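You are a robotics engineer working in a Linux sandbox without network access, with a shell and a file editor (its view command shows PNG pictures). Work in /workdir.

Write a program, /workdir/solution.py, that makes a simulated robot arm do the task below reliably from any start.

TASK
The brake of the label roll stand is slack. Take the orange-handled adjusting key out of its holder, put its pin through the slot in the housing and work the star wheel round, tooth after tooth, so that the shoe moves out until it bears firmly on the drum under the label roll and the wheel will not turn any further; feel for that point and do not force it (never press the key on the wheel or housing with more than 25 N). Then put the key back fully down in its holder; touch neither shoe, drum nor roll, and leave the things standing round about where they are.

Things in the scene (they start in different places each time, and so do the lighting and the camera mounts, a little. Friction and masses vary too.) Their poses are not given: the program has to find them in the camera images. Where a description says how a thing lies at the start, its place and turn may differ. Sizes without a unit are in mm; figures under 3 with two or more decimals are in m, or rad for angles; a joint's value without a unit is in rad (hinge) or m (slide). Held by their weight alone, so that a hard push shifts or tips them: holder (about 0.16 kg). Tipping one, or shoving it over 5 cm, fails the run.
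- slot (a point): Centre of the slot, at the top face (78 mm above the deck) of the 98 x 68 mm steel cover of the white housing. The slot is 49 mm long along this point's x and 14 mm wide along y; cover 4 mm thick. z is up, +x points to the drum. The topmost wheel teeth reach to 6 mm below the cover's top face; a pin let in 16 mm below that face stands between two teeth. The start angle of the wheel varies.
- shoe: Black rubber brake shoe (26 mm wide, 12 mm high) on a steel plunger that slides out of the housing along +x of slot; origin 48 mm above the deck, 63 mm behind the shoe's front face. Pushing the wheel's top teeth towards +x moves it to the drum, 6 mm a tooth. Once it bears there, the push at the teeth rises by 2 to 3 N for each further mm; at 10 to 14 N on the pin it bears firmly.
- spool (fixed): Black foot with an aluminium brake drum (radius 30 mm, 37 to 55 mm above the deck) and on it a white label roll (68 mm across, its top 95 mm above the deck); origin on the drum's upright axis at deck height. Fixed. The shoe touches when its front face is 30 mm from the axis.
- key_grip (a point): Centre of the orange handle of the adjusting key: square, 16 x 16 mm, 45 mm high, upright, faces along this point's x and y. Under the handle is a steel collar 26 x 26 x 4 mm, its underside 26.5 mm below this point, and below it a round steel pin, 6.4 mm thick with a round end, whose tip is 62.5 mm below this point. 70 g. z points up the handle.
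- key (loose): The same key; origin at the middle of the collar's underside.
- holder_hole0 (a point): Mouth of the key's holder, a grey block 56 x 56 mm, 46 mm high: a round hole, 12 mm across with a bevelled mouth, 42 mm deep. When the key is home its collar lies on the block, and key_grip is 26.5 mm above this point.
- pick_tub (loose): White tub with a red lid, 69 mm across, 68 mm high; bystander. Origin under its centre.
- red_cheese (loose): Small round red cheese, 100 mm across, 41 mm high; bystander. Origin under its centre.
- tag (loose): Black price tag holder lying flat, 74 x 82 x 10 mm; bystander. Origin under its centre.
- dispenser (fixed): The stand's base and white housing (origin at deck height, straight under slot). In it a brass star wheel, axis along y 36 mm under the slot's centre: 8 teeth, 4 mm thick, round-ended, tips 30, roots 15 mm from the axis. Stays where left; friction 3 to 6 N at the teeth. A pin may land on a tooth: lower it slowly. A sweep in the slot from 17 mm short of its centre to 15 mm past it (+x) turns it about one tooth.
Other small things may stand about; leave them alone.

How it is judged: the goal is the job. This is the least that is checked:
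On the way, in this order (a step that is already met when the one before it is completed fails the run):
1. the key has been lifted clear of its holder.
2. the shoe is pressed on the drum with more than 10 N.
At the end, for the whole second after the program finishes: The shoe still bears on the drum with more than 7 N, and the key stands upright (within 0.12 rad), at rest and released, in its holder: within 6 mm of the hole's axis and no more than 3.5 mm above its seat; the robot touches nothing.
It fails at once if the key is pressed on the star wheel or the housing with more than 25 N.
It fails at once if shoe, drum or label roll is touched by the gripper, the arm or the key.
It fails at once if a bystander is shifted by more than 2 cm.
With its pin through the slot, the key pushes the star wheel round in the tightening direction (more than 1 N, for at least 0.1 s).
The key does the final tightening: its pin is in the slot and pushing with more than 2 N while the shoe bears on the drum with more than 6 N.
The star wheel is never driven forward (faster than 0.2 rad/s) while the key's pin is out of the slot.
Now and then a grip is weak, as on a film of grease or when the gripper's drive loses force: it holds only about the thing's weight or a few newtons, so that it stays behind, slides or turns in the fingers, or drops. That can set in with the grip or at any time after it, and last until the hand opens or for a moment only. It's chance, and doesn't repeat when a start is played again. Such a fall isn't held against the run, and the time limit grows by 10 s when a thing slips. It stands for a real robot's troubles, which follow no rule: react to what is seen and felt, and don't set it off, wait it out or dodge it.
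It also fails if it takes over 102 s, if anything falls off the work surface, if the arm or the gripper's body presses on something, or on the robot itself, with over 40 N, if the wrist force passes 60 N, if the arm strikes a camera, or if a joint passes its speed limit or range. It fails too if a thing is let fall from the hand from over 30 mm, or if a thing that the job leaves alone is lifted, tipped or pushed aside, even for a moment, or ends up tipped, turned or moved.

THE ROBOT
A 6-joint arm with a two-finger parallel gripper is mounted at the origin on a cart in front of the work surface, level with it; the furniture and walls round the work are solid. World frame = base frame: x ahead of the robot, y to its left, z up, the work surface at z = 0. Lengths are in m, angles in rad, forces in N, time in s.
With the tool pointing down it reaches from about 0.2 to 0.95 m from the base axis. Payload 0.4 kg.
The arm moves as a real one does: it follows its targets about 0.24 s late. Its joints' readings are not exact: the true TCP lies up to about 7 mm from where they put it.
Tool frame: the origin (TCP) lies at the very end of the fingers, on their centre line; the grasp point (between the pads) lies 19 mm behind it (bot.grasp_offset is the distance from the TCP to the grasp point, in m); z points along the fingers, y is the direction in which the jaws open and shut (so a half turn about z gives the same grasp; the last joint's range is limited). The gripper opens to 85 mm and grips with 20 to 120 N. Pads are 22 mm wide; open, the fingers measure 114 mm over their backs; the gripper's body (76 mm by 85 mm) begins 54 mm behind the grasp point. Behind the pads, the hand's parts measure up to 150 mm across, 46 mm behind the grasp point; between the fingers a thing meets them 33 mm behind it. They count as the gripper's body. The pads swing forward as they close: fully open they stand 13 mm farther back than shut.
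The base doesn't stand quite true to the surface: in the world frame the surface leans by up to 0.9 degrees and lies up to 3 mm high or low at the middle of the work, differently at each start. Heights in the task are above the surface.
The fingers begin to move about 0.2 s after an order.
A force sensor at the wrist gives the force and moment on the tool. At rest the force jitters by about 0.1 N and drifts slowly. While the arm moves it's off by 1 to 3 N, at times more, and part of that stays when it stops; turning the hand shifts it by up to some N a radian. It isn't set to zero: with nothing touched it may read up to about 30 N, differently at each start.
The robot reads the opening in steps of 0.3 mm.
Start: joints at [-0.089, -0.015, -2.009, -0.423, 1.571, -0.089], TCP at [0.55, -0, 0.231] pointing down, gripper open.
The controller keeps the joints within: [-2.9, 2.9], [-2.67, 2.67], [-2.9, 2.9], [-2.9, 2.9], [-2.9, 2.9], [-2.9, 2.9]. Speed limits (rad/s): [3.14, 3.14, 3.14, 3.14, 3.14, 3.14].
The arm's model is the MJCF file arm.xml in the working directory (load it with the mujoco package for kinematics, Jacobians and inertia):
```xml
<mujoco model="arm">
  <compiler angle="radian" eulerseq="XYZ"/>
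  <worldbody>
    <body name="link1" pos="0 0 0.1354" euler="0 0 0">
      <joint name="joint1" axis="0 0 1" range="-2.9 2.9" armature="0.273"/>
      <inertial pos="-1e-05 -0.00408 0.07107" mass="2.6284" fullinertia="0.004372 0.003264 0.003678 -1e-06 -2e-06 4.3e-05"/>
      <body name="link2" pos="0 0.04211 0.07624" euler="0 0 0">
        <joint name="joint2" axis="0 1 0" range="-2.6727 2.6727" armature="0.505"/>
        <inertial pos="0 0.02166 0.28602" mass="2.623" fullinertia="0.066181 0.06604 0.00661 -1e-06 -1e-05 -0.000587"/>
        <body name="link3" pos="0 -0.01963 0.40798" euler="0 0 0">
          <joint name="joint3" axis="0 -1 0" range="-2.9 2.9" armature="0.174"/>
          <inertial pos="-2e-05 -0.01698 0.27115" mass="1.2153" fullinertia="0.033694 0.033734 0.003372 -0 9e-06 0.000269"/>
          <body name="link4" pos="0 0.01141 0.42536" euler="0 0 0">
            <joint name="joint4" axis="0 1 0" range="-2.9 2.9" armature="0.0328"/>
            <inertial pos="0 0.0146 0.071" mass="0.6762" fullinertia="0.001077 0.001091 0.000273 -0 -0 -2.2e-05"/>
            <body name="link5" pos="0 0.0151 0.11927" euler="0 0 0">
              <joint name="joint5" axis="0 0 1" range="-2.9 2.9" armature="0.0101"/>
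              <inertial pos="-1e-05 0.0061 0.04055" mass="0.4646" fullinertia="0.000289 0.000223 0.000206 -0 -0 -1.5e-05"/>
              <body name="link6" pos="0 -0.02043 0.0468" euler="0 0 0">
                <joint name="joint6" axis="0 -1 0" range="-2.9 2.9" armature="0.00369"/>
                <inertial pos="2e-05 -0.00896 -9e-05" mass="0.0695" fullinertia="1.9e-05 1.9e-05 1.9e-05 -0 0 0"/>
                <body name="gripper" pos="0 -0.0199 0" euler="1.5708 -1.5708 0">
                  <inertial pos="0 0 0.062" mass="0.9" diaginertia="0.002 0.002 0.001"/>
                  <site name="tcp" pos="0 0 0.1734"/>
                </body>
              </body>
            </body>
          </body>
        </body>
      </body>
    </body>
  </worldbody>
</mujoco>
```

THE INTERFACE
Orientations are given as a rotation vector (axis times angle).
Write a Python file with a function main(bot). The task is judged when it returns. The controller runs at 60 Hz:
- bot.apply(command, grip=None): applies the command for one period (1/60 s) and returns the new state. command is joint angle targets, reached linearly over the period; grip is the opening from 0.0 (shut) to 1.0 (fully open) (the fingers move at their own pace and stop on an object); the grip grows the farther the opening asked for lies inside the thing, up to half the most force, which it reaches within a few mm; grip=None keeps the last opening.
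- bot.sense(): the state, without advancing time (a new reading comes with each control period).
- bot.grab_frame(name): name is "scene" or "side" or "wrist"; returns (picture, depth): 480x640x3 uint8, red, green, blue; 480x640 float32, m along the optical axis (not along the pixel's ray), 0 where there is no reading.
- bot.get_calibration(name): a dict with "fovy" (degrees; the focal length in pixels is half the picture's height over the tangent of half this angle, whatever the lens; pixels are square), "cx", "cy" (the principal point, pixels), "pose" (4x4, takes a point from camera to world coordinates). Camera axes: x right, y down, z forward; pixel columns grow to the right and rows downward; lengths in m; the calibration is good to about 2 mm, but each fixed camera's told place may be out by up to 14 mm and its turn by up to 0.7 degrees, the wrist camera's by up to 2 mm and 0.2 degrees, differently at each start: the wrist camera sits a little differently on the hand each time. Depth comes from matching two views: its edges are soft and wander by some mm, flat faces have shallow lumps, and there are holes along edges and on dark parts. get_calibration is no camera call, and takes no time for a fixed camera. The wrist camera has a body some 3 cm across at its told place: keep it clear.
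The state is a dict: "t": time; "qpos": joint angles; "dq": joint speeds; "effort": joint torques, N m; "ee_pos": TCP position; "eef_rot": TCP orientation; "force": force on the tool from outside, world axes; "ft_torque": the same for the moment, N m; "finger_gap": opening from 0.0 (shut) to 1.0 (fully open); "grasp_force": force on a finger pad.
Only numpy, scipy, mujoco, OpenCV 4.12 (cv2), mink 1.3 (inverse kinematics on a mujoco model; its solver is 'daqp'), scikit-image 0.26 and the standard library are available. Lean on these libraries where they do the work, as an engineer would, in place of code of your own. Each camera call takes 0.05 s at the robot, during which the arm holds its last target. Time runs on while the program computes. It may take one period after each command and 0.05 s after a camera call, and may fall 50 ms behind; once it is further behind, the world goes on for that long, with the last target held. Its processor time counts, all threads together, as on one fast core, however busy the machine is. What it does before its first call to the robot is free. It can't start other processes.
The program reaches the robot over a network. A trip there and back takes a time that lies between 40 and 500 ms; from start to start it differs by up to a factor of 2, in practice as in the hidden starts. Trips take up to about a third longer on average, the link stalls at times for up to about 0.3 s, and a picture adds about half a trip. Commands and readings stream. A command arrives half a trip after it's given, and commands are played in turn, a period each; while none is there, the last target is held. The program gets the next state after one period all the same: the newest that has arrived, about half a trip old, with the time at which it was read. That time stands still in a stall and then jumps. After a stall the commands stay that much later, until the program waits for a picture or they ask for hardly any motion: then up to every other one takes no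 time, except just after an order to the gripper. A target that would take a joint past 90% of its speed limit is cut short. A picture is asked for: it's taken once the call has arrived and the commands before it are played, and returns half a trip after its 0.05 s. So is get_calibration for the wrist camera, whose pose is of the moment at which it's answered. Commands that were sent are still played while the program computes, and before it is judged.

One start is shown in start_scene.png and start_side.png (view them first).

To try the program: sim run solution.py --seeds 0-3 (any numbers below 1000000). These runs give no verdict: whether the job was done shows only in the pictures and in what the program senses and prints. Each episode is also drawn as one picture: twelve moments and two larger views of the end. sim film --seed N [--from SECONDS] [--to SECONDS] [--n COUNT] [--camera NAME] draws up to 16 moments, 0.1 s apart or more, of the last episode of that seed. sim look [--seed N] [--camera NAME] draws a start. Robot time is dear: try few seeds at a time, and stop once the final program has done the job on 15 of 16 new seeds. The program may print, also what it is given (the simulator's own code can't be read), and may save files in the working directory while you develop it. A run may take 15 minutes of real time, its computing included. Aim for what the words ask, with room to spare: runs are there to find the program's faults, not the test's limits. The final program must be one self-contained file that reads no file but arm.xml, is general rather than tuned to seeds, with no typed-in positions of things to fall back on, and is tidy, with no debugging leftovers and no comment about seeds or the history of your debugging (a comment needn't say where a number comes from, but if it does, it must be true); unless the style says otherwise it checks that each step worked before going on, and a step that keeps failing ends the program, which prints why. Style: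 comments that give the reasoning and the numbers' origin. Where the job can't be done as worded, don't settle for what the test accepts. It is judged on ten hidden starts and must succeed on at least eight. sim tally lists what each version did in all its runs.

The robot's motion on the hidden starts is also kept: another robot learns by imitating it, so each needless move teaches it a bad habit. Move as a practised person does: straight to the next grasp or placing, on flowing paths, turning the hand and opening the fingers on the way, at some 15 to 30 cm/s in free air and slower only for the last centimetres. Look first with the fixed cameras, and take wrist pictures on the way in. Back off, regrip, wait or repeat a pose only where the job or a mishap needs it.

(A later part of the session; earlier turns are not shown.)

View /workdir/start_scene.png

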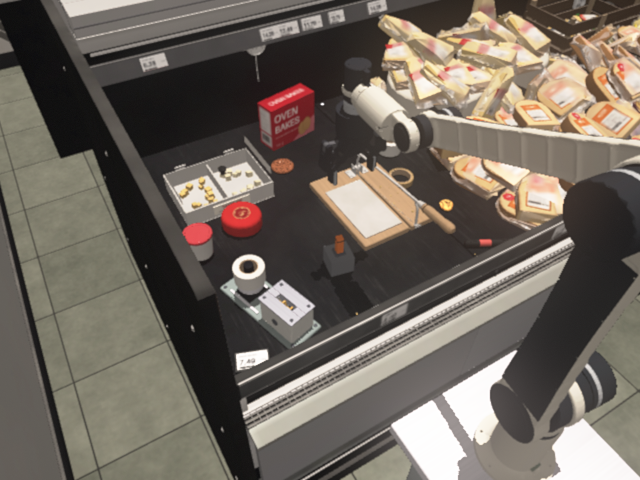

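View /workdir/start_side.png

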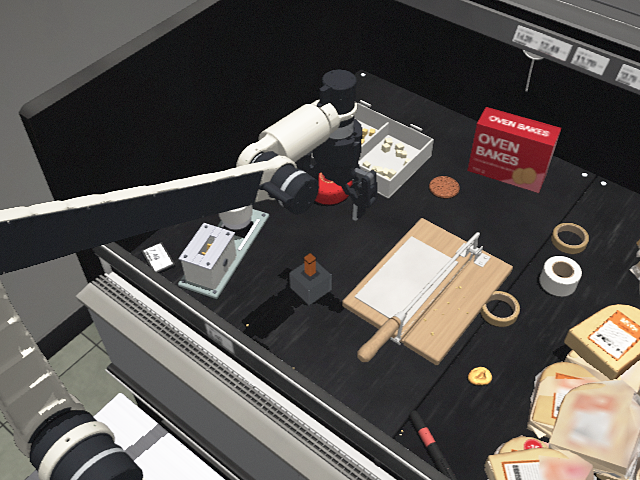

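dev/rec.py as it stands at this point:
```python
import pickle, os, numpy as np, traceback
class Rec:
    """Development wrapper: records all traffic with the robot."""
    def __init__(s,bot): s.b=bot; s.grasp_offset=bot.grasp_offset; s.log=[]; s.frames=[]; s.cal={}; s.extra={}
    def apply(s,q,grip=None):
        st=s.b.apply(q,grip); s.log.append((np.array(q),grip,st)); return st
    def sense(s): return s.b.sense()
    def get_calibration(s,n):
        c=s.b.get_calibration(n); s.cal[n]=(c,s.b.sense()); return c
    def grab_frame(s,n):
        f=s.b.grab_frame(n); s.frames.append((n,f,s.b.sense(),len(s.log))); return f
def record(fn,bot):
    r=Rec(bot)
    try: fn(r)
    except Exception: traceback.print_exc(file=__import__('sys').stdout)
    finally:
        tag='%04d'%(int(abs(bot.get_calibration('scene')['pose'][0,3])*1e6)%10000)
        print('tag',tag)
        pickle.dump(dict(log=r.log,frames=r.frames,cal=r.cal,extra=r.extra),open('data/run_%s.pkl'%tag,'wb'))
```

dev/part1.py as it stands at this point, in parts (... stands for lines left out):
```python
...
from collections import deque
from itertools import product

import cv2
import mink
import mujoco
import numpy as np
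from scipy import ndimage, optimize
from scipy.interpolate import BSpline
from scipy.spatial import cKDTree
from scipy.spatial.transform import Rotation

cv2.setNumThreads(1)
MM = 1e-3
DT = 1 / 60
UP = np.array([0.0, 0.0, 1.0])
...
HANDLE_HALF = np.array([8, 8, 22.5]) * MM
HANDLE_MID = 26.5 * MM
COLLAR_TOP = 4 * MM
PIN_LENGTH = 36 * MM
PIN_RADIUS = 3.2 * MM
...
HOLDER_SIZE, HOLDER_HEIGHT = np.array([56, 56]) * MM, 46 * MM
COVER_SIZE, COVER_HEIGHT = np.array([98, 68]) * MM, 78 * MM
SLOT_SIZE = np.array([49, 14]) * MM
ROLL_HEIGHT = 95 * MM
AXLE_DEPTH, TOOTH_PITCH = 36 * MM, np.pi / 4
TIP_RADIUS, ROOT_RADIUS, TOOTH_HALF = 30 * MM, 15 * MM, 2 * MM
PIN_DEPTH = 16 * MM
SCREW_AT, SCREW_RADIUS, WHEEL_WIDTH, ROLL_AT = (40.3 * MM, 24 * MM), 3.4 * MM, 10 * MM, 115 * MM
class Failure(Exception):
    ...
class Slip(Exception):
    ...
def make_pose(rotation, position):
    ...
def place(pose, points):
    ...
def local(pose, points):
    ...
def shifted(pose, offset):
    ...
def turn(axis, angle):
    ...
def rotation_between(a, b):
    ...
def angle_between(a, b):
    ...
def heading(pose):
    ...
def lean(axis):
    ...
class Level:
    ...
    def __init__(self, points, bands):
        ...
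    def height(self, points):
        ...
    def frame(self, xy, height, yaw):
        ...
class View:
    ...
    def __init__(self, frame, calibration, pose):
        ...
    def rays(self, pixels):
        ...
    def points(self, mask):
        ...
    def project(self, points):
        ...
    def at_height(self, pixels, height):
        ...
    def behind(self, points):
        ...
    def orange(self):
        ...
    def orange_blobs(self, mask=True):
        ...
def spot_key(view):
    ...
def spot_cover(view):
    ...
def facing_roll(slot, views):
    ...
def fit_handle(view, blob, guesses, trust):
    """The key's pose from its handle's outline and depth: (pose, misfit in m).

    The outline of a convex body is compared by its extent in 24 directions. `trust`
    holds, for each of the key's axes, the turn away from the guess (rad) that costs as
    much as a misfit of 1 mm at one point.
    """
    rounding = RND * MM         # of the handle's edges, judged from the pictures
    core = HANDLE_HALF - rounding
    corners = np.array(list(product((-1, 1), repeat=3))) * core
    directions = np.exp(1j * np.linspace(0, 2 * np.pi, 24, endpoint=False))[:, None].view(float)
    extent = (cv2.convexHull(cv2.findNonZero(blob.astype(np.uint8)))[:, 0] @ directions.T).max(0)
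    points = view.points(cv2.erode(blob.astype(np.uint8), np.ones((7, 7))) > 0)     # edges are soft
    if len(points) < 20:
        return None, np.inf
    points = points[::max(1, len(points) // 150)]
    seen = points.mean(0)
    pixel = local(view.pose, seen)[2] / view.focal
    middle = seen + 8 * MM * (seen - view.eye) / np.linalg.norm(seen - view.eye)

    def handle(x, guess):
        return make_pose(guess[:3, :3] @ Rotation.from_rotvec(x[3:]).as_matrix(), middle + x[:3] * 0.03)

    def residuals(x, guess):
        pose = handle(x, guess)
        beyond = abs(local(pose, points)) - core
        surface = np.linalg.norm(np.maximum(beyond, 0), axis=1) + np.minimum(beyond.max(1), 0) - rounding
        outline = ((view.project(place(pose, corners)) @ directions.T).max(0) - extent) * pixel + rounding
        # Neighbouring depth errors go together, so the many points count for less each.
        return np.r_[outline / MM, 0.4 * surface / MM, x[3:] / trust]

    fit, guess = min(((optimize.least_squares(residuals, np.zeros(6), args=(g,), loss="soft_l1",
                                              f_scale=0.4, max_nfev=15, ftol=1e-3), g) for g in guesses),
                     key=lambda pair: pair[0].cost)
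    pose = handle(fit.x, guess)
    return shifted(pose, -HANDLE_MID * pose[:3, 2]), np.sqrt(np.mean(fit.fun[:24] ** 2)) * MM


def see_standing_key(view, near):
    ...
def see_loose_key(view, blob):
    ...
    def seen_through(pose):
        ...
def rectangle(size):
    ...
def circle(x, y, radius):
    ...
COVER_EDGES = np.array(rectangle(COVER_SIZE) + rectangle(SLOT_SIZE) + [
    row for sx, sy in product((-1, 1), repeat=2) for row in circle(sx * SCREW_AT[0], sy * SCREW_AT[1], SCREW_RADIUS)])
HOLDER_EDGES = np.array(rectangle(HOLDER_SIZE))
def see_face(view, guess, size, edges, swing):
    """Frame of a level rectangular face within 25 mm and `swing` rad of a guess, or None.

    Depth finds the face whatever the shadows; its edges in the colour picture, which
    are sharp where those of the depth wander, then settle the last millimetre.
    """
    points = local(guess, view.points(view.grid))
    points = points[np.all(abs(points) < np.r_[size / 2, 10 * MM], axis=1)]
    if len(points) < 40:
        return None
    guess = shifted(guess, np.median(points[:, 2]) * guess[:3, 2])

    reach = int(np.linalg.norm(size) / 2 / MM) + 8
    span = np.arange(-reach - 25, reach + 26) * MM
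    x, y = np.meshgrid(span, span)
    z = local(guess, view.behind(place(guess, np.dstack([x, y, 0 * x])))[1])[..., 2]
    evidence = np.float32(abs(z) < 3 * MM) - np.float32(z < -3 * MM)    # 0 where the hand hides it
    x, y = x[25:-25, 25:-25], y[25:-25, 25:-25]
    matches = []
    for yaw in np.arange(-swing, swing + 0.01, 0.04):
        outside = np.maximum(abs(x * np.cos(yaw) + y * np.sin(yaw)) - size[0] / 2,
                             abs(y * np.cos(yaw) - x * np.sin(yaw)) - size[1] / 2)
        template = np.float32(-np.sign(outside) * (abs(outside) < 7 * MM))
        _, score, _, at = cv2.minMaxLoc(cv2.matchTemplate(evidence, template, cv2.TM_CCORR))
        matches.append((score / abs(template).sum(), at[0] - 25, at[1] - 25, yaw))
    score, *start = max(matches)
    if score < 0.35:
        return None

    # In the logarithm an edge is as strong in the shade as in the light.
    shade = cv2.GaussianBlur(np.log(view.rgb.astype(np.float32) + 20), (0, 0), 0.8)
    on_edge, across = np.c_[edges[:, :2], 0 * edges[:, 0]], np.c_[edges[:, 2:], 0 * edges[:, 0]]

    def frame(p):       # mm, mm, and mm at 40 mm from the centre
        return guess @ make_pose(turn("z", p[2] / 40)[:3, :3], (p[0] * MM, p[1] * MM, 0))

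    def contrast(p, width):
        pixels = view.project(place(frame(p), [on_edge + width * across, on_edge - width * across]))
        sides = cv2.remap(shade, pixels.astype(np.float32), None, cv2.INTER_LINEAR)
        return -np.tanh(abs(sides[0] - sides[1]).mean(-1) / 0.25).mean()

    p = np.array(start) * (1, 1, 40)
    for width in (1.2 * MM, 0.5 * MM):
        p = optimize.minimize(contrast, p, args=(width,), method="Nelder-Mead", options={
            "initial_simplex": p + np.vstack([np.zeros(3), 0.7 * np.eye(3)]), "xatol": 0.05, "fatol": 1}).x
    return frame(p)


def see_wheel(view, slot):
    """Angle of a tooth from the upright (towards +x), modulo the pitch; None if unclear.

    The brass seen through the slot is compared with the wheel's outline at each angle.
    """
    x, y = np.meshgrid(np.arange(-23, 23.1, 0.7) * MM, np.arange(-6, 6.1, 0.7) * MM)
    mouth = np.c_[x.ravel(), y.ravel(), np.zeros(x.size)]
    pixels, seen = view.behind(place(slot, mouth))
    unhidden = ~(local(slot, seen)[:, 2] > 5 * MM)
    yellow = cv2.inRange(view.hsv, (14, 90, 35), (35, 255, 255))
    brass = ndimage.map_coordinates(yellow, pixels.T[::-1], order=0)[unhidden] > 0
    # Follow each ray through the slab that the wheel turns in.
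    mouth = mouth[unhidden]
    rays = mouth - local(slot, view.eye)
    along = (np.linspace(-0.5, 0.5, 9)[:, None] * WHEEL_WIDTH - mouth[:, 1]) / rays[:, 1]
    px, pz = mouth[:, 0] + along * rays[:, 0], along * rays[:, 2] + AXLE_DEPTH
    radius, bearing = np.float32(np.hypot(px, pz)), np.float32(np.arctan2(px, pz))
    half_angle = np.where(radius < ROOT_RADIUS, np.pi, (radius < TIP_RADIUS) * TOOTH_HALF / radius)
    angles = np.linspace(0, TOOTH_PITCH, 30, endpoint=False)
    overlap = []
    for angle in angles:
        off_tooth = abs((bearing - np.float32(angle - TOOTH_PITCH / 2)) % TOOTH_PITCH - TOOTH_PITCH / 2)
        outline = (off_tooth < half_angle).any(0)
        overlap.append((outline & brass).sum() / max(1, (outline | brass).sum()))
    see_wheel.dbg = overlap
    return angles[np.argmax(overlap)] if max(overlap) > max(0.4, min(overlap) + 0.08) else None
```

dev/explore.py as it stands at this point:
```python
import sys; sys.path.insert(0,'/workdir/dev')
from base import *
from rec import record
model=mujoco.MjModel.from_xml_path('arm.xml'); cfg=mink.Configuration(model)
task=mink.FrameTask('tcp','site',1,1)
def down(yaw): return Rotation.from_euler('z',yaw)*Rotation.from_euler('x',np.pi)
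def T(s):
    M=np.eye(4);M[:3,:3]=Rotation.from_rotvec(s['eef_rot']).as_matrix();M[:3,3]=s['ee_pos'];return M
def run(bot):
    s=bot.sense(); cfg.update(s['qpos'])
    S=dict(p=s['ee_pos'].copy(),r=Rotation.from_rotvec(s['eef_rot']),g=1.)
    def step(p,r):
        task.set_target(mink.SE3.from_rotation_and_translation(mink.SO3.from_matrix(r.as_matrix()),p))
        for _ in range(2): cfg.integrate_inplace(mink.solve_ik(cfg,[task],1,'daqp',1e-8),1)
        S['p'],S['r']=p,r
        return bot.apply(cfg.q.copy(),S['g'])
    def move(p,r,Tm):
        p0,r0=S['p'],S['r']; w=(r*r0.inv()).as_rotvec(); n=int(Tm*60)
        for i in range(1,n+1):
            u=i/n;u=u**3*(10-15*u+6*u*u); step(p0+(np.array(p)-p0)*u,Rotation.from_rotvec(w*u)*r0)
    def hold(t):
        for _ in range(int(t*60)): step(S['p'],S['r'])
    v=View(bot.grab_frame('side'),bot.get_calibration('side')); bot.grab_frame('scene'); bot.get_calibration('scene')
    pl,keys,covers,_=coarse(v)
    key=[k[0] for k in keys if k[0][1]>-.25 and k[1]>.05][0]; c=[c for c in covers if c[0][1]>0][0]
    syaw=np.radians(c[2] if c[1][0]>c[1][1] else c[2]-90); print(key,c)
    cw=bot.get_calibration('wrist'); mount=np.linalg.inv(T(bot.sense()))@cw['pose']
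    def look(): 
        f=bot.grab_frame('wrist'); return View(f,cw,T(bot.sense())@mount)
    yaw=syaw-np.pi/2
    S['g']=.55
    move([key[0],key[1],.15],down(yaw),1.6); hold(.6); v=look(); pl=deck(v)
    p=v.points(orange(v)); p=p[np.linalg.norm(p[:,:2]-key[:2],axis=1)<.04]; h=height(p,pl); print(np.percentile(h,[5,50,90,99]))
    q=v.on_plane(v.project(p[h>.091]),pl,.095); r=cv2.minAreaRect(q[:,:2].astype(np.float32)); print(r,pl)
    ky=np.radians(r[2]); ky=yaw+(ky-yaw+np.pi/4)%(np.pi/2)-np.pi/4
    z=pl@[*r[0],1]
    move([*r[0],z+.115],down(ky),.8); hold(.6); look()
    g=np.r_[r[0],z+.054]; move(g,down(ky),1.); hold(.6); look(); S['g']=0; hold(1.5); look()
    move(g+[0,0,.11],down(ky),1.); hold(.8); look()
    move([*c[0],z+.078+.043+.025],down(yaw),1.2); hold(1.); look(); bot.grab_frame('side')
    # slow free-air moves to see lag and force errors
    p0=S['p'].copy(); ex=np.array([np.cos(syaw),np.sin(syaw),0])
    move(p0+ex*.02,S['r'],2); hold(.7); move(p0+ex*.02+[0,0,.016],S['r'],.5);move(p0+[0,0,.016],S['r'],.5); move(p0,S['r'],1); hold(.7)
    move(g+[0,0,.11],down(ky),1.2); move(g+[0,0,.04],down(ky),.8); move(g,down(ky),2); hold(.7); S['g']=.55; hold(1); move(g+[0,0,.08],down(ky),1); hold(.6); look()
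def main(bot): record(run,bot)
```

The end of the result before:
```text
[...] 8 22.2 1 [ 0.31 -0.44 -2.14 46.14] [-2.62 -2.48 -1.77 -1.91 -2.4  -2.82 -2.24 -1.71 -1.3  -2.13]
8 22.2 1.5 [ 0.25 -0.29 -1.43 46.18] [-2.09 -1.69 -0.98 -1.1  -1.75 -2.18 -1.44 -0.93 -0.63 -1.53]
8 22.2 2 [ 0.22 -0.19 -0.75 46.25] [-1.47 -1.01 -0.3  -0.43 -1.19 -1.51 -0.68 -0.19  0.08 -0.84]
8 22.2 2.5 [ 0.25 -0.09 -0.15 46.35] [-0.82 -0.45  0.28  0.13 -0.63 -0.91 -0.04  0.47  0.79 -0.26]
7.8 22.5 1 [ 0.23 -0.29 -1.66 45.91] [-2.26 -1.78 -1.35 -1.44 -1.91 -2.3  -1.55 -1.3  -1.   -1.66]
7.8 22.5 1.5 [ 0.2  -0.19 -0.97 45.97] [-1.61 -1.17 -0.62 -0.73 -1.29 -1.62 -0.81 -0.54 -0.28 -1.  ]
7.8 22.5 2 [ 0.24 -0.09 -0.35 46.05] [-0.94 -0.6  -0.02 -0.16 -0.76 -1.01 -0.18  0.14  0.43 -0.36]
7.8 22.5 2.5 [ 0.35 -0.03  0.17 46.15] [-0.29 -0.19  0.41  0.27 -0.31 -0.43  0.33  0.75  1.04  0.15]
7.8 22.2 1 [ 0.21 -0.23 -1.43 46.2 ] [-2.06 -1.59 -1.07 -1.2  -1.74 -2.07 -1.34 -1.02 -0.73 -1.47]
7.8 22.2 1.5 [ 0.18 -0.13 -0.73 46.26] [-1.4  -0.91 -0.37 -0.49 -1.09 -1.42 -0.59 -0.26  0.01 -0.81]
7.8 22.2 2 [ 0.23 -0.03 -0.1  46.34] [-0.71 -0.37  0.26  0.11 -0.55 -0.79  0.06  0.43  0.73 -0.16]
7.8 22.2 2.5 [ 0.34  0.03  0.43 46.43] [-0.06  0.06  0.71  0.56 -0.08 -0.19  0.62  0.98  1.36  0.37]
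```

```bash
cd /workdir; python - <<'E'
s=open('dev/part1.py').read()
s=s.replace("rounding = RND * MM         # of the handle's edges, judged from the pictures","rounding = 2.4 * MM         # of the handle's edges: with it, upright keys measure upright").replace("RND=1.5\n","")
s=s.replace("    see_wheel.dbg = overlap\n","").replace("from scipy.interpolate import BSpline\n","")
s=s.replace("np.arange(-swing, swing + 0.01, 0.04):","np.arange(-swing, swing, 4 * MM / size[0]):       # 2 mm at the face's ends")
open('dev/part1.py','w').write(s)
E
cat > dev/part2.py <<'E'


# ---------------------------------------------------------------- moving

FAST, NEAR = 0.28, 0.08         # m/s in free air, and for the last centimetres
ACCELERATION = 0.7
TURN_LENGTH = 0.18              # a radian counts as this much way: 1.6 rad/s, half the joints' limit
FULL_GAP = 85 * MM              # given
OPEN_GAP = 36 * MM              # 10 mm on each side of the handle; wider only makes the hand bulkier

# Balls (x, y, z, radius) round the half-open hand, after its given sizes: fingertips,
# fingers, knuckles and body, and the wrist camera with its bracket.
HAND_BALLS = MM * np.array(
    [(x, s * y, z, r) for s in (-1, 1) for x, y, z, r in [
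        (-5, 22, -12, 6), (5, 22, -12, 6), (0, 26, -28, 12), (0, 36, -45, 17), (0, 48, -65, 21),
        (0, 42, -90, 22), (-14, 18, -97, 26), (14, 18, -97, 26)]]
    + [(0, 0, -125, 44), (0, 0, -165, 44), (45, 0, -148, 20), (73, -10, -148, 24)])


class Arm:
    """Streams tool poses to the robot and keeps its newest readings."""

    def __init__(self, bot):
        self.bot = bot
        self.model = mujoco.MjModel.from_xml_path("arm.xml")
        self.joints = mink.Configuration(self.model)        # as last commanded
        self.trial = mink.Configuration(self.model)         # for poses that are only tried out
        self.task = mink.FrameTask("tcp", "site", position_cost=1, orientation_cost=0.3)
        self.limits = [mink.ConfigurationLimit(self.model)]
        self.forces = deque(maxlen=600)
        self.gap_order = FULL_GAP
        self.held_gap = None        # the opening with the key in it, while that is watched
        self.note(bot.sense())
        self.joints.update(self.state["qpos"])
        self.target = self.pose
        self.lens = bot.get_calibration("wrist")
        self.note(bot.sense())
        self.mount = np.linalg.inv(self.pose) @ self.lens["pose"]

    def note(self, state):
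        self.state = state
        self.pose = make_pose(Rotation.from_rotvec(state["eef_rot"]).as_matrix(), state["ee_pos"])
        self.gap = state["finger_gap"] * FULL_GAP
        self.forces.append(np.array(state["force"]))

    def recent_forces(self, count):
        return np.array([self.forces[-i] for i in range(min(count, len(self.forces)), 0, -1)])

    def force(self, count=4):
        return self.recent_forces(count).mean(0)

    def solve(self, joints, pose, iterations):
        self.task.set_target(mink.SE3.from_matrix(pose))
        for _ in range(iterations):
            joints.integrate_inplace(mink.solve_ik(joints, [self.task], 1, "daqp", 1e-7, limits=self.limits), 1)

    def step(self, pose=None):
        """One control period. Raises Slip if the fingers fall shut or are prised apart."""
        if pose is not None:
            self.solve(self.joints, pose, 2)
            self.target = pose
        self.note(self.bot.apply(self.joints.q, self.gap_order / FULL_GAP))
        if self.held_gap is not None and abs(self.gap - self.held_gap) > 3 * MM:
            raise Slip(f"the fingers went from {self.held_gap / MM:.0f} to {self.gap / MM:.0f} mm")

    def wait(self, seconds, until=lambda: False):
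        for _ in range(round(seconds / DT)):
            if until():
                return True
            self.step()
        return until()

    def arrived(self, within):
        return np.linalg.norm(self.pose[:3, 3] - self.target[:3, 3]) < within

    def glide(self, *legs, blend=30 * MM):
        """One flowing move along legs (pose, top speed), its corners rounded over `blend`."""
        start = self.target
        knots = np.array([np.r_[p[:3, 3], TURN_LENGTH * rotation_between(start, p)]
                          for p in [start] + [pose for pose, _ in legs]])
        ends = np.r_[0, np.cumsum(np.linalg.norm(np.diff(knots, axis=0), axis=1) + 1e-9)]
        if ends[-1] < 1 * MM:
            return self.step(legs[-1][0])
        way = np.linspace(0, ends[-1], 400)
        path = np.column_stack([np.interp(way, ends, column) for column in knots.T])
        half = min(int(blend / way[1]), 150) + 1
        path = np.pad(path, ((half, half), (0, 0)), "reflect", reflect_type="odd")     # keeps the ends
        path = ndimage.uniform_filter1d(path, 2 * half + 1, axis=0)[half:-half]
        top = np.array([speed for _, speed in legs])[np.searchsorted(ends[1:-1], way)]
        top[[0, -1]] = 0
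        way = np.r_[0, np.cumsum(np.linalg.norm(np.diff(path, axis=0), axis=1))]
        speed = np.sqrt((top**2 + 2 * ACCELERATION * abs(way[:, None] - way)).min(1))
        times = np.r_[0, np.cumsum(2 * np.diff(way) / (speed[1:] + speed[:-1] + 1e-9))]
        ticks = np.arange(1, times[-1] / DT + 1) * DT
        for row in np.column_stack([np.interp(ticks, times, column) for column in path.T]):
            self.step(make_pose(Rotation.from_rotvec(row[3:] / TURN_LENGTH).as_matrix() @ start[:3, :3], row[:3]))

    def feel(self, direction, distance, speed, lead, stop, slack):
        """Straight on until stop() holds (True) or the arm is within `slack` of the end (False).

        The command stays at most lead() ahead of the measured position. That bounds the
        force on anything met, however late the readings come or the link stalls.
        """
        start, sent = self.target, 0.0
        for _ in range(round(12 / DT)):
            offset = self.pose[:3, 3] - start[:3, 3]
            reached = offset @ direction
            # Readings from far off the line still belong to the move before.
            if np.linalg.norm(offset - max(reached, 0) * direction) < 6 * MM and stop():
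                return True
            if sent >= distance and reached > distance - slack:
                return False
            room = min(distance, max(reached, 0) + lead()) - sent
            sent += np.clip(room, 0, speed * DT)
            self.step(shifted(start, sent * direction))
        return True     # held up by something

    def look(self):
        """A wrist picture from the pose last commanded."""
        self.wait(0.2)      # most of the arm's lag; the request's own trip covers the rest
        frame = self.bot.grab_frame("wrist")
        self.note(self.bot.sense())
        # The reading is newer than the picture by its 0.05 s and a little of the trip.
        self.trial.update(self.state["qpos"] - 0.07 * self.state["dq"])
        self.seen_from = self.trial.get_transform_frame_to_world("tcp", "site").as_matrix()
        return View(frame, self.lens, self.seen_from @ self.mount)

    def look_fixed(self):
        lenses = {name: self.bot.get_calibration(name) for name in ("scene", "side")}
        return [View(self.bot.grab_frame(name), lens, lens["pose"]) for name, lens in lenses.items()]

    def balls(self, joints):
        """Centres and radii of balls round the hand and, at 45 mm, round the links."""
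        tool = joints.get_transform_frame_to_world("tcp", "site").as_matrix()
        chain = joints.data.xpos[2:]
        links = np.vstack([np.linspace(a, b, int(np.linalg.norm(b - a) / 0.04) + 2) for a, b in zip(chain, chain[1:])])
        return np.vstack([place(tool, HAND_BALLS[:, :3]), links]), np.r_[HAND_BALLS[:, 3], np.full(len(links), 45 * MM)]

    def clearance(self, poses, obstacles, deck):
        """Least room that the robot has at these poses, reached in turn; -inf if it cannot."""
        self.trial.update(self.joints.q)
        least, last = np.inf, self.target
        for pose in poses:
            spin = rotation_between(last, pose)
            for share in np.linspace(0, 1, int(np.linalg.norm(spin) / 0.4) + 2)[1:]:
                self.solve(self.trial, make_pose(Rotation.from_rotvec(share * spin).as_matrix() @ last[:3, :3],
                                                 last[:3, 3] + share * (pose - last)[:3, 3]), 3)
                q = self.trial.q
                if np.any(abs(q) > self.model.jnt_range[:, 1] - 0.1) or abs(np.sin(q[4])) < 0.3:
                    return -np.inf      # at a joint's limit, or near the wrist's singularity
            centres, radii = self.balls(self.trial)
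            room = np.minimum(obstacles.query(centres, distance_upper_bound=0.08)[0], deck.height(centres))
            least, last = min(least, (room - radii).min()), pose
        return least


# ---------------------------------------------------------------- the job

# The key in the tool's frame when gripped from above: fingertips 4 mm over the collar,
# so that nearly all of the pads' length bears and the collar stops an upward slide.
UPRIGHT_HOLD = make_pose(np.diag([1, -1, -1]), (0, 0, COLLAR_TOP + 4 * MM))
PIN_TIP = np.array([0, 0, -PIN_LENGTH])
HOVER = 42 * MM         # pin above cover or holder: as far as the handle can slide in the pads
LOOK_HEIGHT = 45 * MM   # fingertips above the handle's top
WEAK_PADS = 35          # N; a sound grip reads about 59
FIRM_PUSH = 12.5        # N; given: the shoe bears firmly at 10 to 14
PUSH_CAP = 15.0
ARM_STIFFNESS = 5 / MM
WHEEL_STIFFNESS = 3 / MM
SWEEP_END = 14 * MM
MISHAPS = 6


def entry_point(tooth):
    """Where along the slot the pin goes in: the middle of the first gap that it fits well."""
    x = np.arange(-17, 8, 0.25)[:, None] * MM
    angles = tooth % TOOTH_PITCH + TOOTH_PITCH * np.arange(-3, 2)
    spokes = np.linspace(ROOT_RADIUS, TIP_RADIUS - TOOTH_HALF, 14)[:, None]
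    tx, tz = (spokes * np.sin(angles)).ravel(), (spokes * np.cos(angles)).ravel()
    under = np.maximum(AXLE_DEPTH - PIN_DEPTH + PIN_RADIUS - tz, 0)
    room = np.hypot(x - tx, under).min(1) - PIN_RADIUS - TOOTH_HALF
    peaks = (room >= ndimage.maximum_filter1d(room, 9)) & (room > min(2.5 * MM, 0.9 * room.max()))
    return x[np.argmax(peaks), 0]


def tooth_pushed_to(x):
    """Angle of the tooth on whose flank the pin's round end rests, the pin being at x."""
    z = AXLE_DEPTH - PIN_DEPTH + PIN_RADIUS
    return np.arctan2(x, z) + np.arcsin((PIN_RADIUS + TOOTH_HALF) / np.hypot(x, z))


class Job:
    def __init__(self, bot):
        self.arm = Arm(bot)
        self.held = None            # the key's pose in the tool's frame
        self.workable = False       # whether that hold will do for turning the wheel
        self.tight = False
        self.last_push = 6.0        # N that the wheel took last; at first its highest given friction
        self.mishaps = 0
        self.clutter = []

    def run(self):
        self.survey()
        for _ in range(2 * MISHAPS):
            try:
                if self.held is None:
                    key = self.find_key()
                    if self.tight and self.is_home(key):
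                        return
                    self.grasp(key)
                if self.workable and not self.tight:
                    self.tighten()
                self.put_back()
            except Slip as slip:
                self.report(f"mishap: {slip}")
                self.mishaps += 1
                if self.mishaps > MISHAPS:
                    break
                self.take_stock()
        raise Failure("the key keeps slipping or will not go where it should")

    def report(self, text):
        print(f"{self.arm.state['t']:5.1f} s  {text}")

    # ---- finding things

    def survey(self):
        """Find key and slot, and go to where the wrist camera sees the key from close by."""
        arm = self.arm
        self.fixed = arm.look_fixed()
        keys = [spot_key(view) for view in self.fixed]
        covers = [spot_cover(view) for view in self.fixed]
        if all(key is None for key in keys) or all(cover is None for cover in covers):
            raise Failure("the fixed cameras do not show both the key and the housing")
        view = arm.look(settle=False)
        self.deck = view.deck
        rough = np.mean([key for key in keys if key is not None], axis=0)
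        covers = [facing_roll(cover, self.fixed) for cover in covers if cover is not None]
        mean = np.mean(covers, axis=0)

        # From here a finger may hide the key. If not, it shows how the key is turned,
        # and how far out the fixed cameras are, which holds for the slot too.
        key = see_standing_key(view, rough)
        error = np.zeros(3) if key is None else key[:3, 3] - rough
        self.slot = self.deck.frame(mean[:3, 3] + error, COVER_HEIGHT, heading(mean))
        self.mouth = self.deck.frame(rough + error, HOLDER_HEIGHT, heading(self.slot if key is None else key))
        # The camera goes on the holder's side of the slot, which is known to be open.
        self.side = np.sign(local(self.slot, self.mouth[:3, 3])[1])
        self.remember(view, self.mouth, 35 * MM if key is None else 20 * MM)
        self.far_clutter = np.vstack([self.solid_points(fixed, 35 * MM) for fixed in self.fixed])

        arm.gap_order = OPEN_GAP
        grasp, _ = self.plan_grasp(self.mouth)
        arm.glide((self.over_handle(grasp), FAST))

    def over_handle(self, grasp):
        return shifted(grasp, (2 * HANDLE_HALF[2] + LOOK_HEIGHT) * UP)

    def solid_points(self, view, margin):
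        """What stands on the deck in a picture, less the robot and the smear at depth edges."""
        steady = cv2.morphologyEx(view.depth, cv2.MORPH_GRADIENT, np.ones((3, 3))) < 0.015 * view.depth
        points = view.points(view.grid & steady)
        heights = view.deck.height(points)
        points[:, 2] += heights - self.deck.height(points)
        points = points[(heights > 8 * MM) & (heights < 0.6) & (np.linalg.norm(points[:, :2], axis=1) < 1.1)]
        centres, radii = self.arm.balls(self.arm.joints)
        distance, nearest = cKDTree(centres).query(points)
        return points[distance > radii[nearest] + margin]

    def remember(self, view, key, reach=20 * MM):
        """Add a wrist picture to the obstacles, leaving out the key, which will move."""
        points = self.solid_points(view, 30 * MM)
        p = local(key, points)
        p[:, 2] -= np.clip(p[:, 2], -PIN_LENGTH, HANDLE_MID + HANDLE_HALF[2])
        self.clutter.append(points[np.linalg.norm(p, axis=1) > reach])

    def roomiest(self, options):
        """The first option (poses to pass, result) with 8 mm of room, or else the roomiest."""
        goal = options[0][0][-1][:3, 3]
        # The fixed cameras can be 2 cm out: too rough for what is close to the hand.
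        far = self.far_clutter[np.linalg.norm((self.far_clutter - goal)[:, :2], axis=1) > 0.12]
        obstacles = cKDTree(np.vstack(self.clutter + [far]), balanced_tree=False, compact_nodes=False)
        best, most = None, -np.inf
        for poses, result in options:
            room = self.arm.clearance(poses, obstacles, self.deck)
            if room > most:
                best, most = result, room
            if room > 8 * MM:
                break
        if most < -8 * MM:      # the balls stand out by about this much
            raise Failure("there is no room for the hand")
        return best

    def is_home(self, key):
        """Half the given tolerances in tilt and height; the pin's play in the hole sideways."""
        at = local(self.mouth, key[:3, 3])
        return lean(self.mouth[:3, :3].T @ key[:3, 2]) < 0.06 and np.hypot(*at[:2]) < 15 * MM and abs(at[2]) < 3 * MM

    def key_in(self, view):
        """The key's pose, if this wrist picture shows it."""
        key = see_standing_key(view, self.mouth[:3, 3])
        if key is not None:
            return key
        for blob, centre in view.orange_blobs():
            if view.deck.height(centre) < 0.16:
                key = see_loose_key(view, blob)
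                if key is not None:
                    return key
        return None

    def find_key(self):
        """The key's pose from close by. Normally the hand is already over it."""
        arm, spots = self.arm, None
        for _ in range(6):
            view = arm.look()
            key = self.key_in(view)
            if key is not None:
                spot = place(key, HANDLE_MID * UP)
                if np.linalg.norm((spot - arm.target[:3, 3])[:2]) < 50 * MM:
                    self.deck = view.deck
                    self.remember(view, key)
                    return key
            else:
                spots = self.likely_spots() if spots is None else spots
                if not spots:
                    break
                spot = spots.pop(0)
            # High enough to clear the stand, with the spot between camera and fingers.
            above = self.deck.frame(spot, 0.17, heading(arm.target)) @ turn("x", np.pi)
            arm.glide((shifted(above, -15 * MM * above[:3, 0]), FAST))
        raise Failure("the key is nowhere to be seen")

    def likely_spots(self):
        """Where a lost key may be: orange that is new to the fixed cameras, holder, slot, between."""
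        spots = []
        for before, now in zip(self.fixed, self.arm.look_fixed()):
            new = cv2.dilate(before.orange().astype(np.uint8), np.ones((7, 7))) == 0
            spots += [centre for _, centre in now.orange_blobs(new) if now.deck.height(centre) < 0.14
                      and np.linalg.norm(centre - self.arm.target[:3, 3]) < 0.35]
        spots.sort(key=lambda spot: np.linalg.norm(spot - self.arm.target[:3, 3]))
        return spots[:2] + [self.mouth[:3, 3], self.slot[:3, 3], (self.mouth + self.slot)[:3, 3] / 2]

    # ---- taking the key

    def working_pose(self):
        """The tool pointing down at the slot's centre, its jaws closing along the slot."""
        return self.slot @ turn("z", self.side * np.pi / 2) @ turn("x", np.pi)

    def plan_grasp(self, key):
        """(tool pose, key in tool) for gripping two faces of the handle.

        A key that lies or leans far is taken with the hand pitched between the key's
        axis and the vertical, so that the hand can still stand it up afterwards.
        """
        options = []
        for quarter, pitch in product(range(4), np.radians([0, -30, 30, -45, 45, -60, 60, -75, 75])):
            faced = key @ turn("z", quarter * np.pi / 2)
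            if pitch == 0:
                hold = UPRIGHT_HOLD
            else:       # fingertips at the handle's middle, and past it as far as the deck allows
                hold = turn("y", pitch) @ make_pose(UPRIGHT_HOLD[:3, :3], (HANDLE_MID + 2 * MM) * UP)
                tool = faced @ np.linalg.inv(hold)
                lowest = self.deck.height(place(tool, [(x * MM, y * MM, 0) for x in (-11, 11) for y in (-12, 12)])).min()
                hold = shifted(hold, -min(lowest - 2.5 * MM, 5 * MM if lean(key[:3, 2]) > 1.2 else 10 * MM) * UP)
            tool = faced @ np.linalg.inv(hold)
            tilt = lean(-tool[:3, 2])
            if tilt < np.radians(52) and (pitch == 0 or lean(key[:3, 2]) > 0.3):
                # Least turning on the way here and on to the slot. A positive pitch will have
                # the camera on the hand's upper side at the holder, where it sees the hole.
                cost = (angle_between(self.arm.target, tool) + 1.2 * angle_between(tool, self.working_pose())
                        if lean(key[:3, 2]) < 0.3 else
                        0.3 * angle_between(self.arm.target, tool) + 2 * tilt**2 + pitch**2 + (pitch < 0))
                options.append((cost, [shifted(tool, -50 * MM * tool[:3, 2]), tool], (tool, hold)))
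        if not options:
            raise Failure("the key lies so that its handle cannot be gripped")
        return self.roomiest([option[1:] for option in sorted(options, key=lambda option: option[0])])

    def grasp(self, key):
        arm = self.arm
        at_home = self.is_home(key)
        if at_home:
            key = self.mouth = self.deck.frame(key[:3, 3], self.deck.height(key[:3, 3]), heading(key))
        tool, hold = self.plan_grasp(key)
        ahead = tool[:3, 2]
        if at_home:     # lined up 10 mm before the fingertips pass the handle's top
            arm.glide((shifted(tool, -52 * MM * ahead), FAST), (shifted(tool, -15 * MM * ahead), 2 * NEAR),
                      (tool, NEAR), blend=10 * MM)
        else:           # turn up here, come down, and feel for whatever the key lies on
            before = shifted(tool, -55 * MM * ahead)
            high = shifted(before, max(0, 0.16 - self.deck.height(before[:3, 3])) * UP)
            arm.glide((high, FAST), (before, FAST), (shifted(tool, -10 * MM * ahead), NEAR), blend=15 * MM)
            arm.wait(1.5, lambda: arm.arrived(2 * MM))
            zero = arm.force(8)
            if arm.feel(ahead, 10 * MM, 0.03, lambda: 4 * MM, lambda: np.linalg.norm(arm.force() - zero) > 4, 1 * MM):
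                arm.glide((shifted(arm.pose, -2.5 * MM * ahead), NEAR))     # the pads swing forward yet

        for _ in range(3):
            arm.wait(0.1)       # with the fingers' own 0.2 s, the arm's lag
            arm.gap_order = 0
            arm.wait(2.5, lambda: arm.gap < 19 * MM or arm.state["grasp_force"] > WEAK_PADS)
            arm.wait(0.1)
            if not 13 * MM < arm.gap < 18 * MM:
                raise Slip(f"the fingers closed to {arm.gap / MM:.0f} mm, not on the handle's faces")
            if arm.wait(0.2, lambda: arm.state["grasp_force"] > WEAK_PADS):
                break
            self.report(f"weak grip ({arm.state['grasp_force']:.0f} N): gripping again")
            self.let_go()
        self.held, arm.held_gap = hold, arm.gap
        self.workable = hold is UPRIGHT_HOLD
        self.report("key gripped")

    def let_go(self):
        arm = self.arm
        arm.held_gap, arm.gap_order = None, OPEN_GAP
        if not arm.wait(2.5, lambda: arm.gap > 22 * MM):
            raise Failure("the fingers do not open")

    def measure_hold(self, view):
        """Update where the key sits in the fingers; the pads leave it free to turn about y only."""
        tool = self.arm.seen_from
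        for blob, centre in view.orange_blobs():
            if np.linalg.norm(centre - place(tool, (0, 0, -20 * MM))) < 45 * MM:
                for turns, trust in (((0,), 0.05), ((-0.8, -0.4, 0, 0.4, 0.8), 10)):
                    guesses = [tool @ self.held @ turn("y", angle) for angle in turns]
                    key, misfit = fit_handle(view, blob, guesses, np.array([0.01, trust, 0.01]))
                    if misfit < (0.5 if trust < 1 else 1.5) * MM:
                        self.held = np.linalg.inv(tool) @ key
                        self.workable = (angle_between(self.held, UPRIGHT_HOLD) < 0.1
                                         and np.linalg.norm((self.held - UPRIGHT_HOLD)[:3, 3]) < 8 * MM)
                        return
        raise Slip("the key is not seen between the fingers")

    def rising(self):
        """First legs of a carry: straight up, gently while the pin may be in a hole, until
        the pin is HOVER above the cover's height."""
        tool = self.arm.target
        lowest = self.deck.height(np.array([place(tool @ self.held, PIN_TIP), tool[:3, 3]])).min()
        rise = max(0, COVER_HEIGHT + HOVER - lowest)
        return [(shifted(tool, min(rise, 30 * MM) * UP), NEAR), (shifted(tool, rise * UP), FAST)]

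    def take_stock(self):
        """After a mishap: take the load off, rise, and see whether and how the key is still held."""
        arm = self.arm
        arm.held_gap = None
        if self.held is not None and arm.gap > 12 * MM:
            arm.glide(*self.rising())
            view = arm.look()
            if arm.gap > 12 * MM:
                try:
                    self.measure_hold(view)
                except Slip:
                    self.workable = False
                self.workable &= arm.state["grasp_force"] > WEAK_PADS
                arm.held_gap = arm.gap
                return
        self.held = None
        self.let_go()
        up = shifted(arm.target, max(0, 0.15 - self.deck.height(arm.target[:3, 3])) * UP)
        level = self.deck.frame(up[:3, 3], self.deck.height(up[:3, 3]), heading(up)) @ turn("x", np.pi)
        arm.glide((up, FAST), (level, FAST))

    # ---- turning the wheel

    def pin_at(self, x, z):
        """The tool pose that has the pin's tip at (x, 0, z) in the slot's frame."""
        tool = self.working_pose()
        return shifted(tool, place(self.slot, (x, 0, z)) - place(tool @ self.held, PIN_TIP))

    def pin(self):
        """Where the pin's tip is, in the slot's frame, by the joint readings."""
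        return local(self.slot, place(self.arm.pose @ self.held, PIN_TIP))

    def tighten(self):
        arm = self.arm
        arm.glide(*self.rising(), (self.pin_at(-8 * MM, HOVER), FAST), blend=40 * MM)
        view = arm.look()
        self.measure_hold(view)
        guess = view.deck.frame(self.slot[:3, 3], COVER_HEIGHT, heading(self.slot))
        slot = see_face(view, guess, COVER_SIZE, COVER_EDGES, swing=0.2)
        if slot is None:
            raise Failure("the housing's cover is not where the fixed cameras showed it")
        self.slot = slot
        self.remember(view, arm.seen_from @ self.held)
        if not self.workable:
            raise Slip("the key has shifted in the fingers")
        tooth = see_wheel(view, slot)
        entry = entry_point(0 if tooth is None else tooth)      # unseen, it is found by feel
        self.report("wheel not seen clearly" if tooth is None else f"a tooth stands at {np.degrees(tooth):.0f} degrees")
        arm.wait(0.1)
        self.zero = arm.force(6)
        arm.glide((self.pin_at(entry, 15 * MM), 2 * NEAR), (self.pin_at(entry, 0), NEAR), blend=10 * MM)

        for _ in range(12):     # 72 mm of shoe travel: more than lies between housing and drum
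            if not self.lower_pin():
                raise Slip("the pin met something on the way down")
            push = self.sweep()
            end = self.pin()[0]
            self.report(f"swept from {entry / MM:.0f} to {end / MM:.0f} mm, at the end with {push:.1f} N")
            if self.tight:      # off the tooth first, so as not to scrape up it under load
                return
            entry = entry_point(tooth_pushed_to(end - 0.5 * MM))
            arm.glide((self.pin_at(end - 2 * MM, 1 * MM), NEAR), (self.pin_at(entry, 1 * MM), NEAR),
                      (self.pin_at(entry, -3 * MM), NEAR), blend=5 * MM)
        raise Failure("the wheel turns but the shoe never bears")

    def load(self):
        """The force on the pin, in the slot's frame."""
        return (self.arm.force() - self.zero) @ self.slot[:3, :3]

    def lower_pin(self):
        arm = self.arm
        depth = -local(self.slot, place(arm.target @ self.held, PIN_TIP))[2]
        if arm.feel(-self.slot[:3, 2], PIN_DEPTH - depth, 0.03, lambda: 4 * MM,
                    lambda: np.linalg.norm(self.load()) > 8, slack=4 * MM):
            return False
        # A pin that hangs too low drags on the teeth during the arch back: a pull towards +x.
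        pull = (arm.recent_forces(120) - self.zero) @ self.slot[:3, 0]
        if ndimage.uniform_filter1d(pull, 8).max() > 2.5 and self.pin_drags:
            return False
        fresh = np.median(arm.recent_forces(30), axis=0)
        if np.linalg.norm(fresh - self.zero) < 1.5:
            self.zero = fresh
        return True

    pin_drags = False

    def sweep(self):
        arm, along = self.arm, self.slot[:3, 0]

        def push():
            return np.linalg.norm(self.load()[[0, 2]])

        def lead():
            return PUSH_CAP / ARM_STIFFNESS + (PUSH_CAP - max(push(), self.last_push)) / WHEEL_STIFFNESS

        start = local(self.slot, place(arm.target @ self.held, PIN_TIP))[0]
        stopped = arm.feel(along, SWEEP_END + 1 * MM - start, 0.02, lead, lambda: push() > FIRM_PUSH, slack=2.5 * MM)
        self.last_push = push()
        if stopped:
            self.tight = True
            arm.glide((shifted(arm.pose, -2 * MM * along), NEAR))
        return self.last_push

    # ---- putting the key back

    def put_back(self):
        arm = self.arm
        legs = self.rising()
        # The pin is round, so any turn of the key will do: the nearest that leaves room.
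        options = []
        for yaw in np.radians(np.arange(0, 360, 10)):
            tool = self.mouth @ turn("z", yaw) @ np.linalg.inv(self.held)
            options.append(([shifted(tool, 0.11 * UP), tool], self.mouth @ turn("z", yaw)))
        home = self.roomiest(sorted(options, key=lambda option: angle_between(arm.target, option[0][1])))

        def tool_at(height):
            return shifted(home, height * home[:3, 2]) @ np.linalg.inv(self.held)

        over = tool_at(PIN_LENGTH + COVER_HEIGHT - HOLDER_HEIGHT + HOVER)
        if np.linalg.norm((over - arm.target)[:2, 3]) > 20 * MM or angle_between(over, arm.target) > 0.2:
            arm.glide(*legs, (over, FAST), (tool_at(PIN_LENGTH + HOVER), FAST), blend=40 * MM)
        else:
            arm.glide((tool_at(PIN_LENGTH + HOVER), FAST))
        view = arm.look()
        self.measure_hold(view)
        block = see_face(view, view.deck.frame(self.mouth[:3, 3], HOLDER_HEIGHT, 0), HOLDER_SIZE, HOLDER_EDGES, np.pi / 4)
        if block is not None:
            self.mouth = block
            home = view.deck.frame(block[:3, 3], view.deck.height(block[:3, 3]), heading(home))
        arm.wait(0.1)
        zero, down = arm.force(6), -home[:3, 2]

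        def pressed(newtons):
            return lambda: (zero - arm.force()) @ down > newtons

        # Slow at the mouth, where the pin could land on the block, and again at the seat.
        arm.glide((tool_at(PIN_LENGTH + 15 * MM), 2 * NEAR), (tool_at(PIN_LENGTH), NEAR), blend=10 * MM)
        if arm.feel(down, 10 * MM, 0.05, lambda: 6 * MM, pressed(5), slack=6 * MM):
            raise Slip("the pin missed the holder's hole")
        arm.glide((tool_at(4 * MM), NEAR))
        arm.feel(down, 7 * MM, 0.03, lambda: 5 * MM, pressed(2.5), slack=1 * MM)
        height = local(home, (arm.pose @ self.held)[:3, 3])[2]
        if height > 4 * MM:
            raise Slip(f"the key sticks {height / MM:.0f} mm above its seat")
        self.let_go()
        self.held = None
        self.report("key let go in its holder")
        back = shifted(arm.target, -45 * MM * arm.target[:3, 2])
        level = self.deck.frame(home[:3, 3], 0, heading(back)) @ turn("x", np.pi)
        level = self.over_handle(shifted(level, HOLDER_HEIGHT * UP))
        arm.glide((back, 2 * NEAR), (level, FAST))


def main(bot):
    job = Job(bot)
    try:
        job.run()
        job.report("done: the shoe bears firmly and the key is home")
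    except Failure as failure:
        job.report(f"giving up: {failure}")
E
python - <<'E'
s=open('/workdir/dev/part2.py').read()
s=s.replace('''    def look(self):
        """A wrist picture from the pose last commanded."""
        self.wait(0.2)      #''','''    def look(self, settle=True):
        """A wrist picture from the pose last commanded."""
        self.wait(0.2 * settle)     #''')
open('/workdir/solution.py','w').write(open('/workdir/dev/part1.py').read()+s)
E
cat > dev/run.py <<'E'
import sys; sys.path[:0]=['/workdir/dev','/workdir']
import solution as S, numpy as np
from rec import record
def go(bot):
    job=S.Job(bot)
    try: job.run(); job.report('done')
    except S.Failure as f: job.report('giving up: %s'%f)
    finally:
        bot.extra.update({k:getattr(job,k,None) for k in ('slot','mouth','zero')})
def main(bot): record(go,bot)
E
sim run dev/run.py --seeds 3
```

```text
seed 3: ran (50.43 s, 0.85 s of it while the program computed)
  peaks (forces smoothed over 0.04 s; joint_speed as a share of its limit): {'wrist_N': 23.31, 'joint_speed': 0.5}
  printed:
      4.0 s  key gripped
      6.4 s  a tooth stands at 9 degrees
     10.8 s  swept from -6 to 13 mm, at the end with 3.4 N
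     15.1 s  swept from -13 to 13 mm, at the end with 4.1 N
     19.4 s  swept from -12 to 13 mm, at the end with 4.1 N
     23.3 s  swept from -13 to -3 mm, at the end with 12.6 N
     28.0 s  key let go in its holder
     32.9 s  key gripped
     38.2 s  key let go in its holder
     43.1 s  key gripped
     47.5 s  key let go in its holder
     48.8 s  done
    tag 4377
seed 3 drawn, picture: /workdir/pics/film_7_3.png
1 run
```

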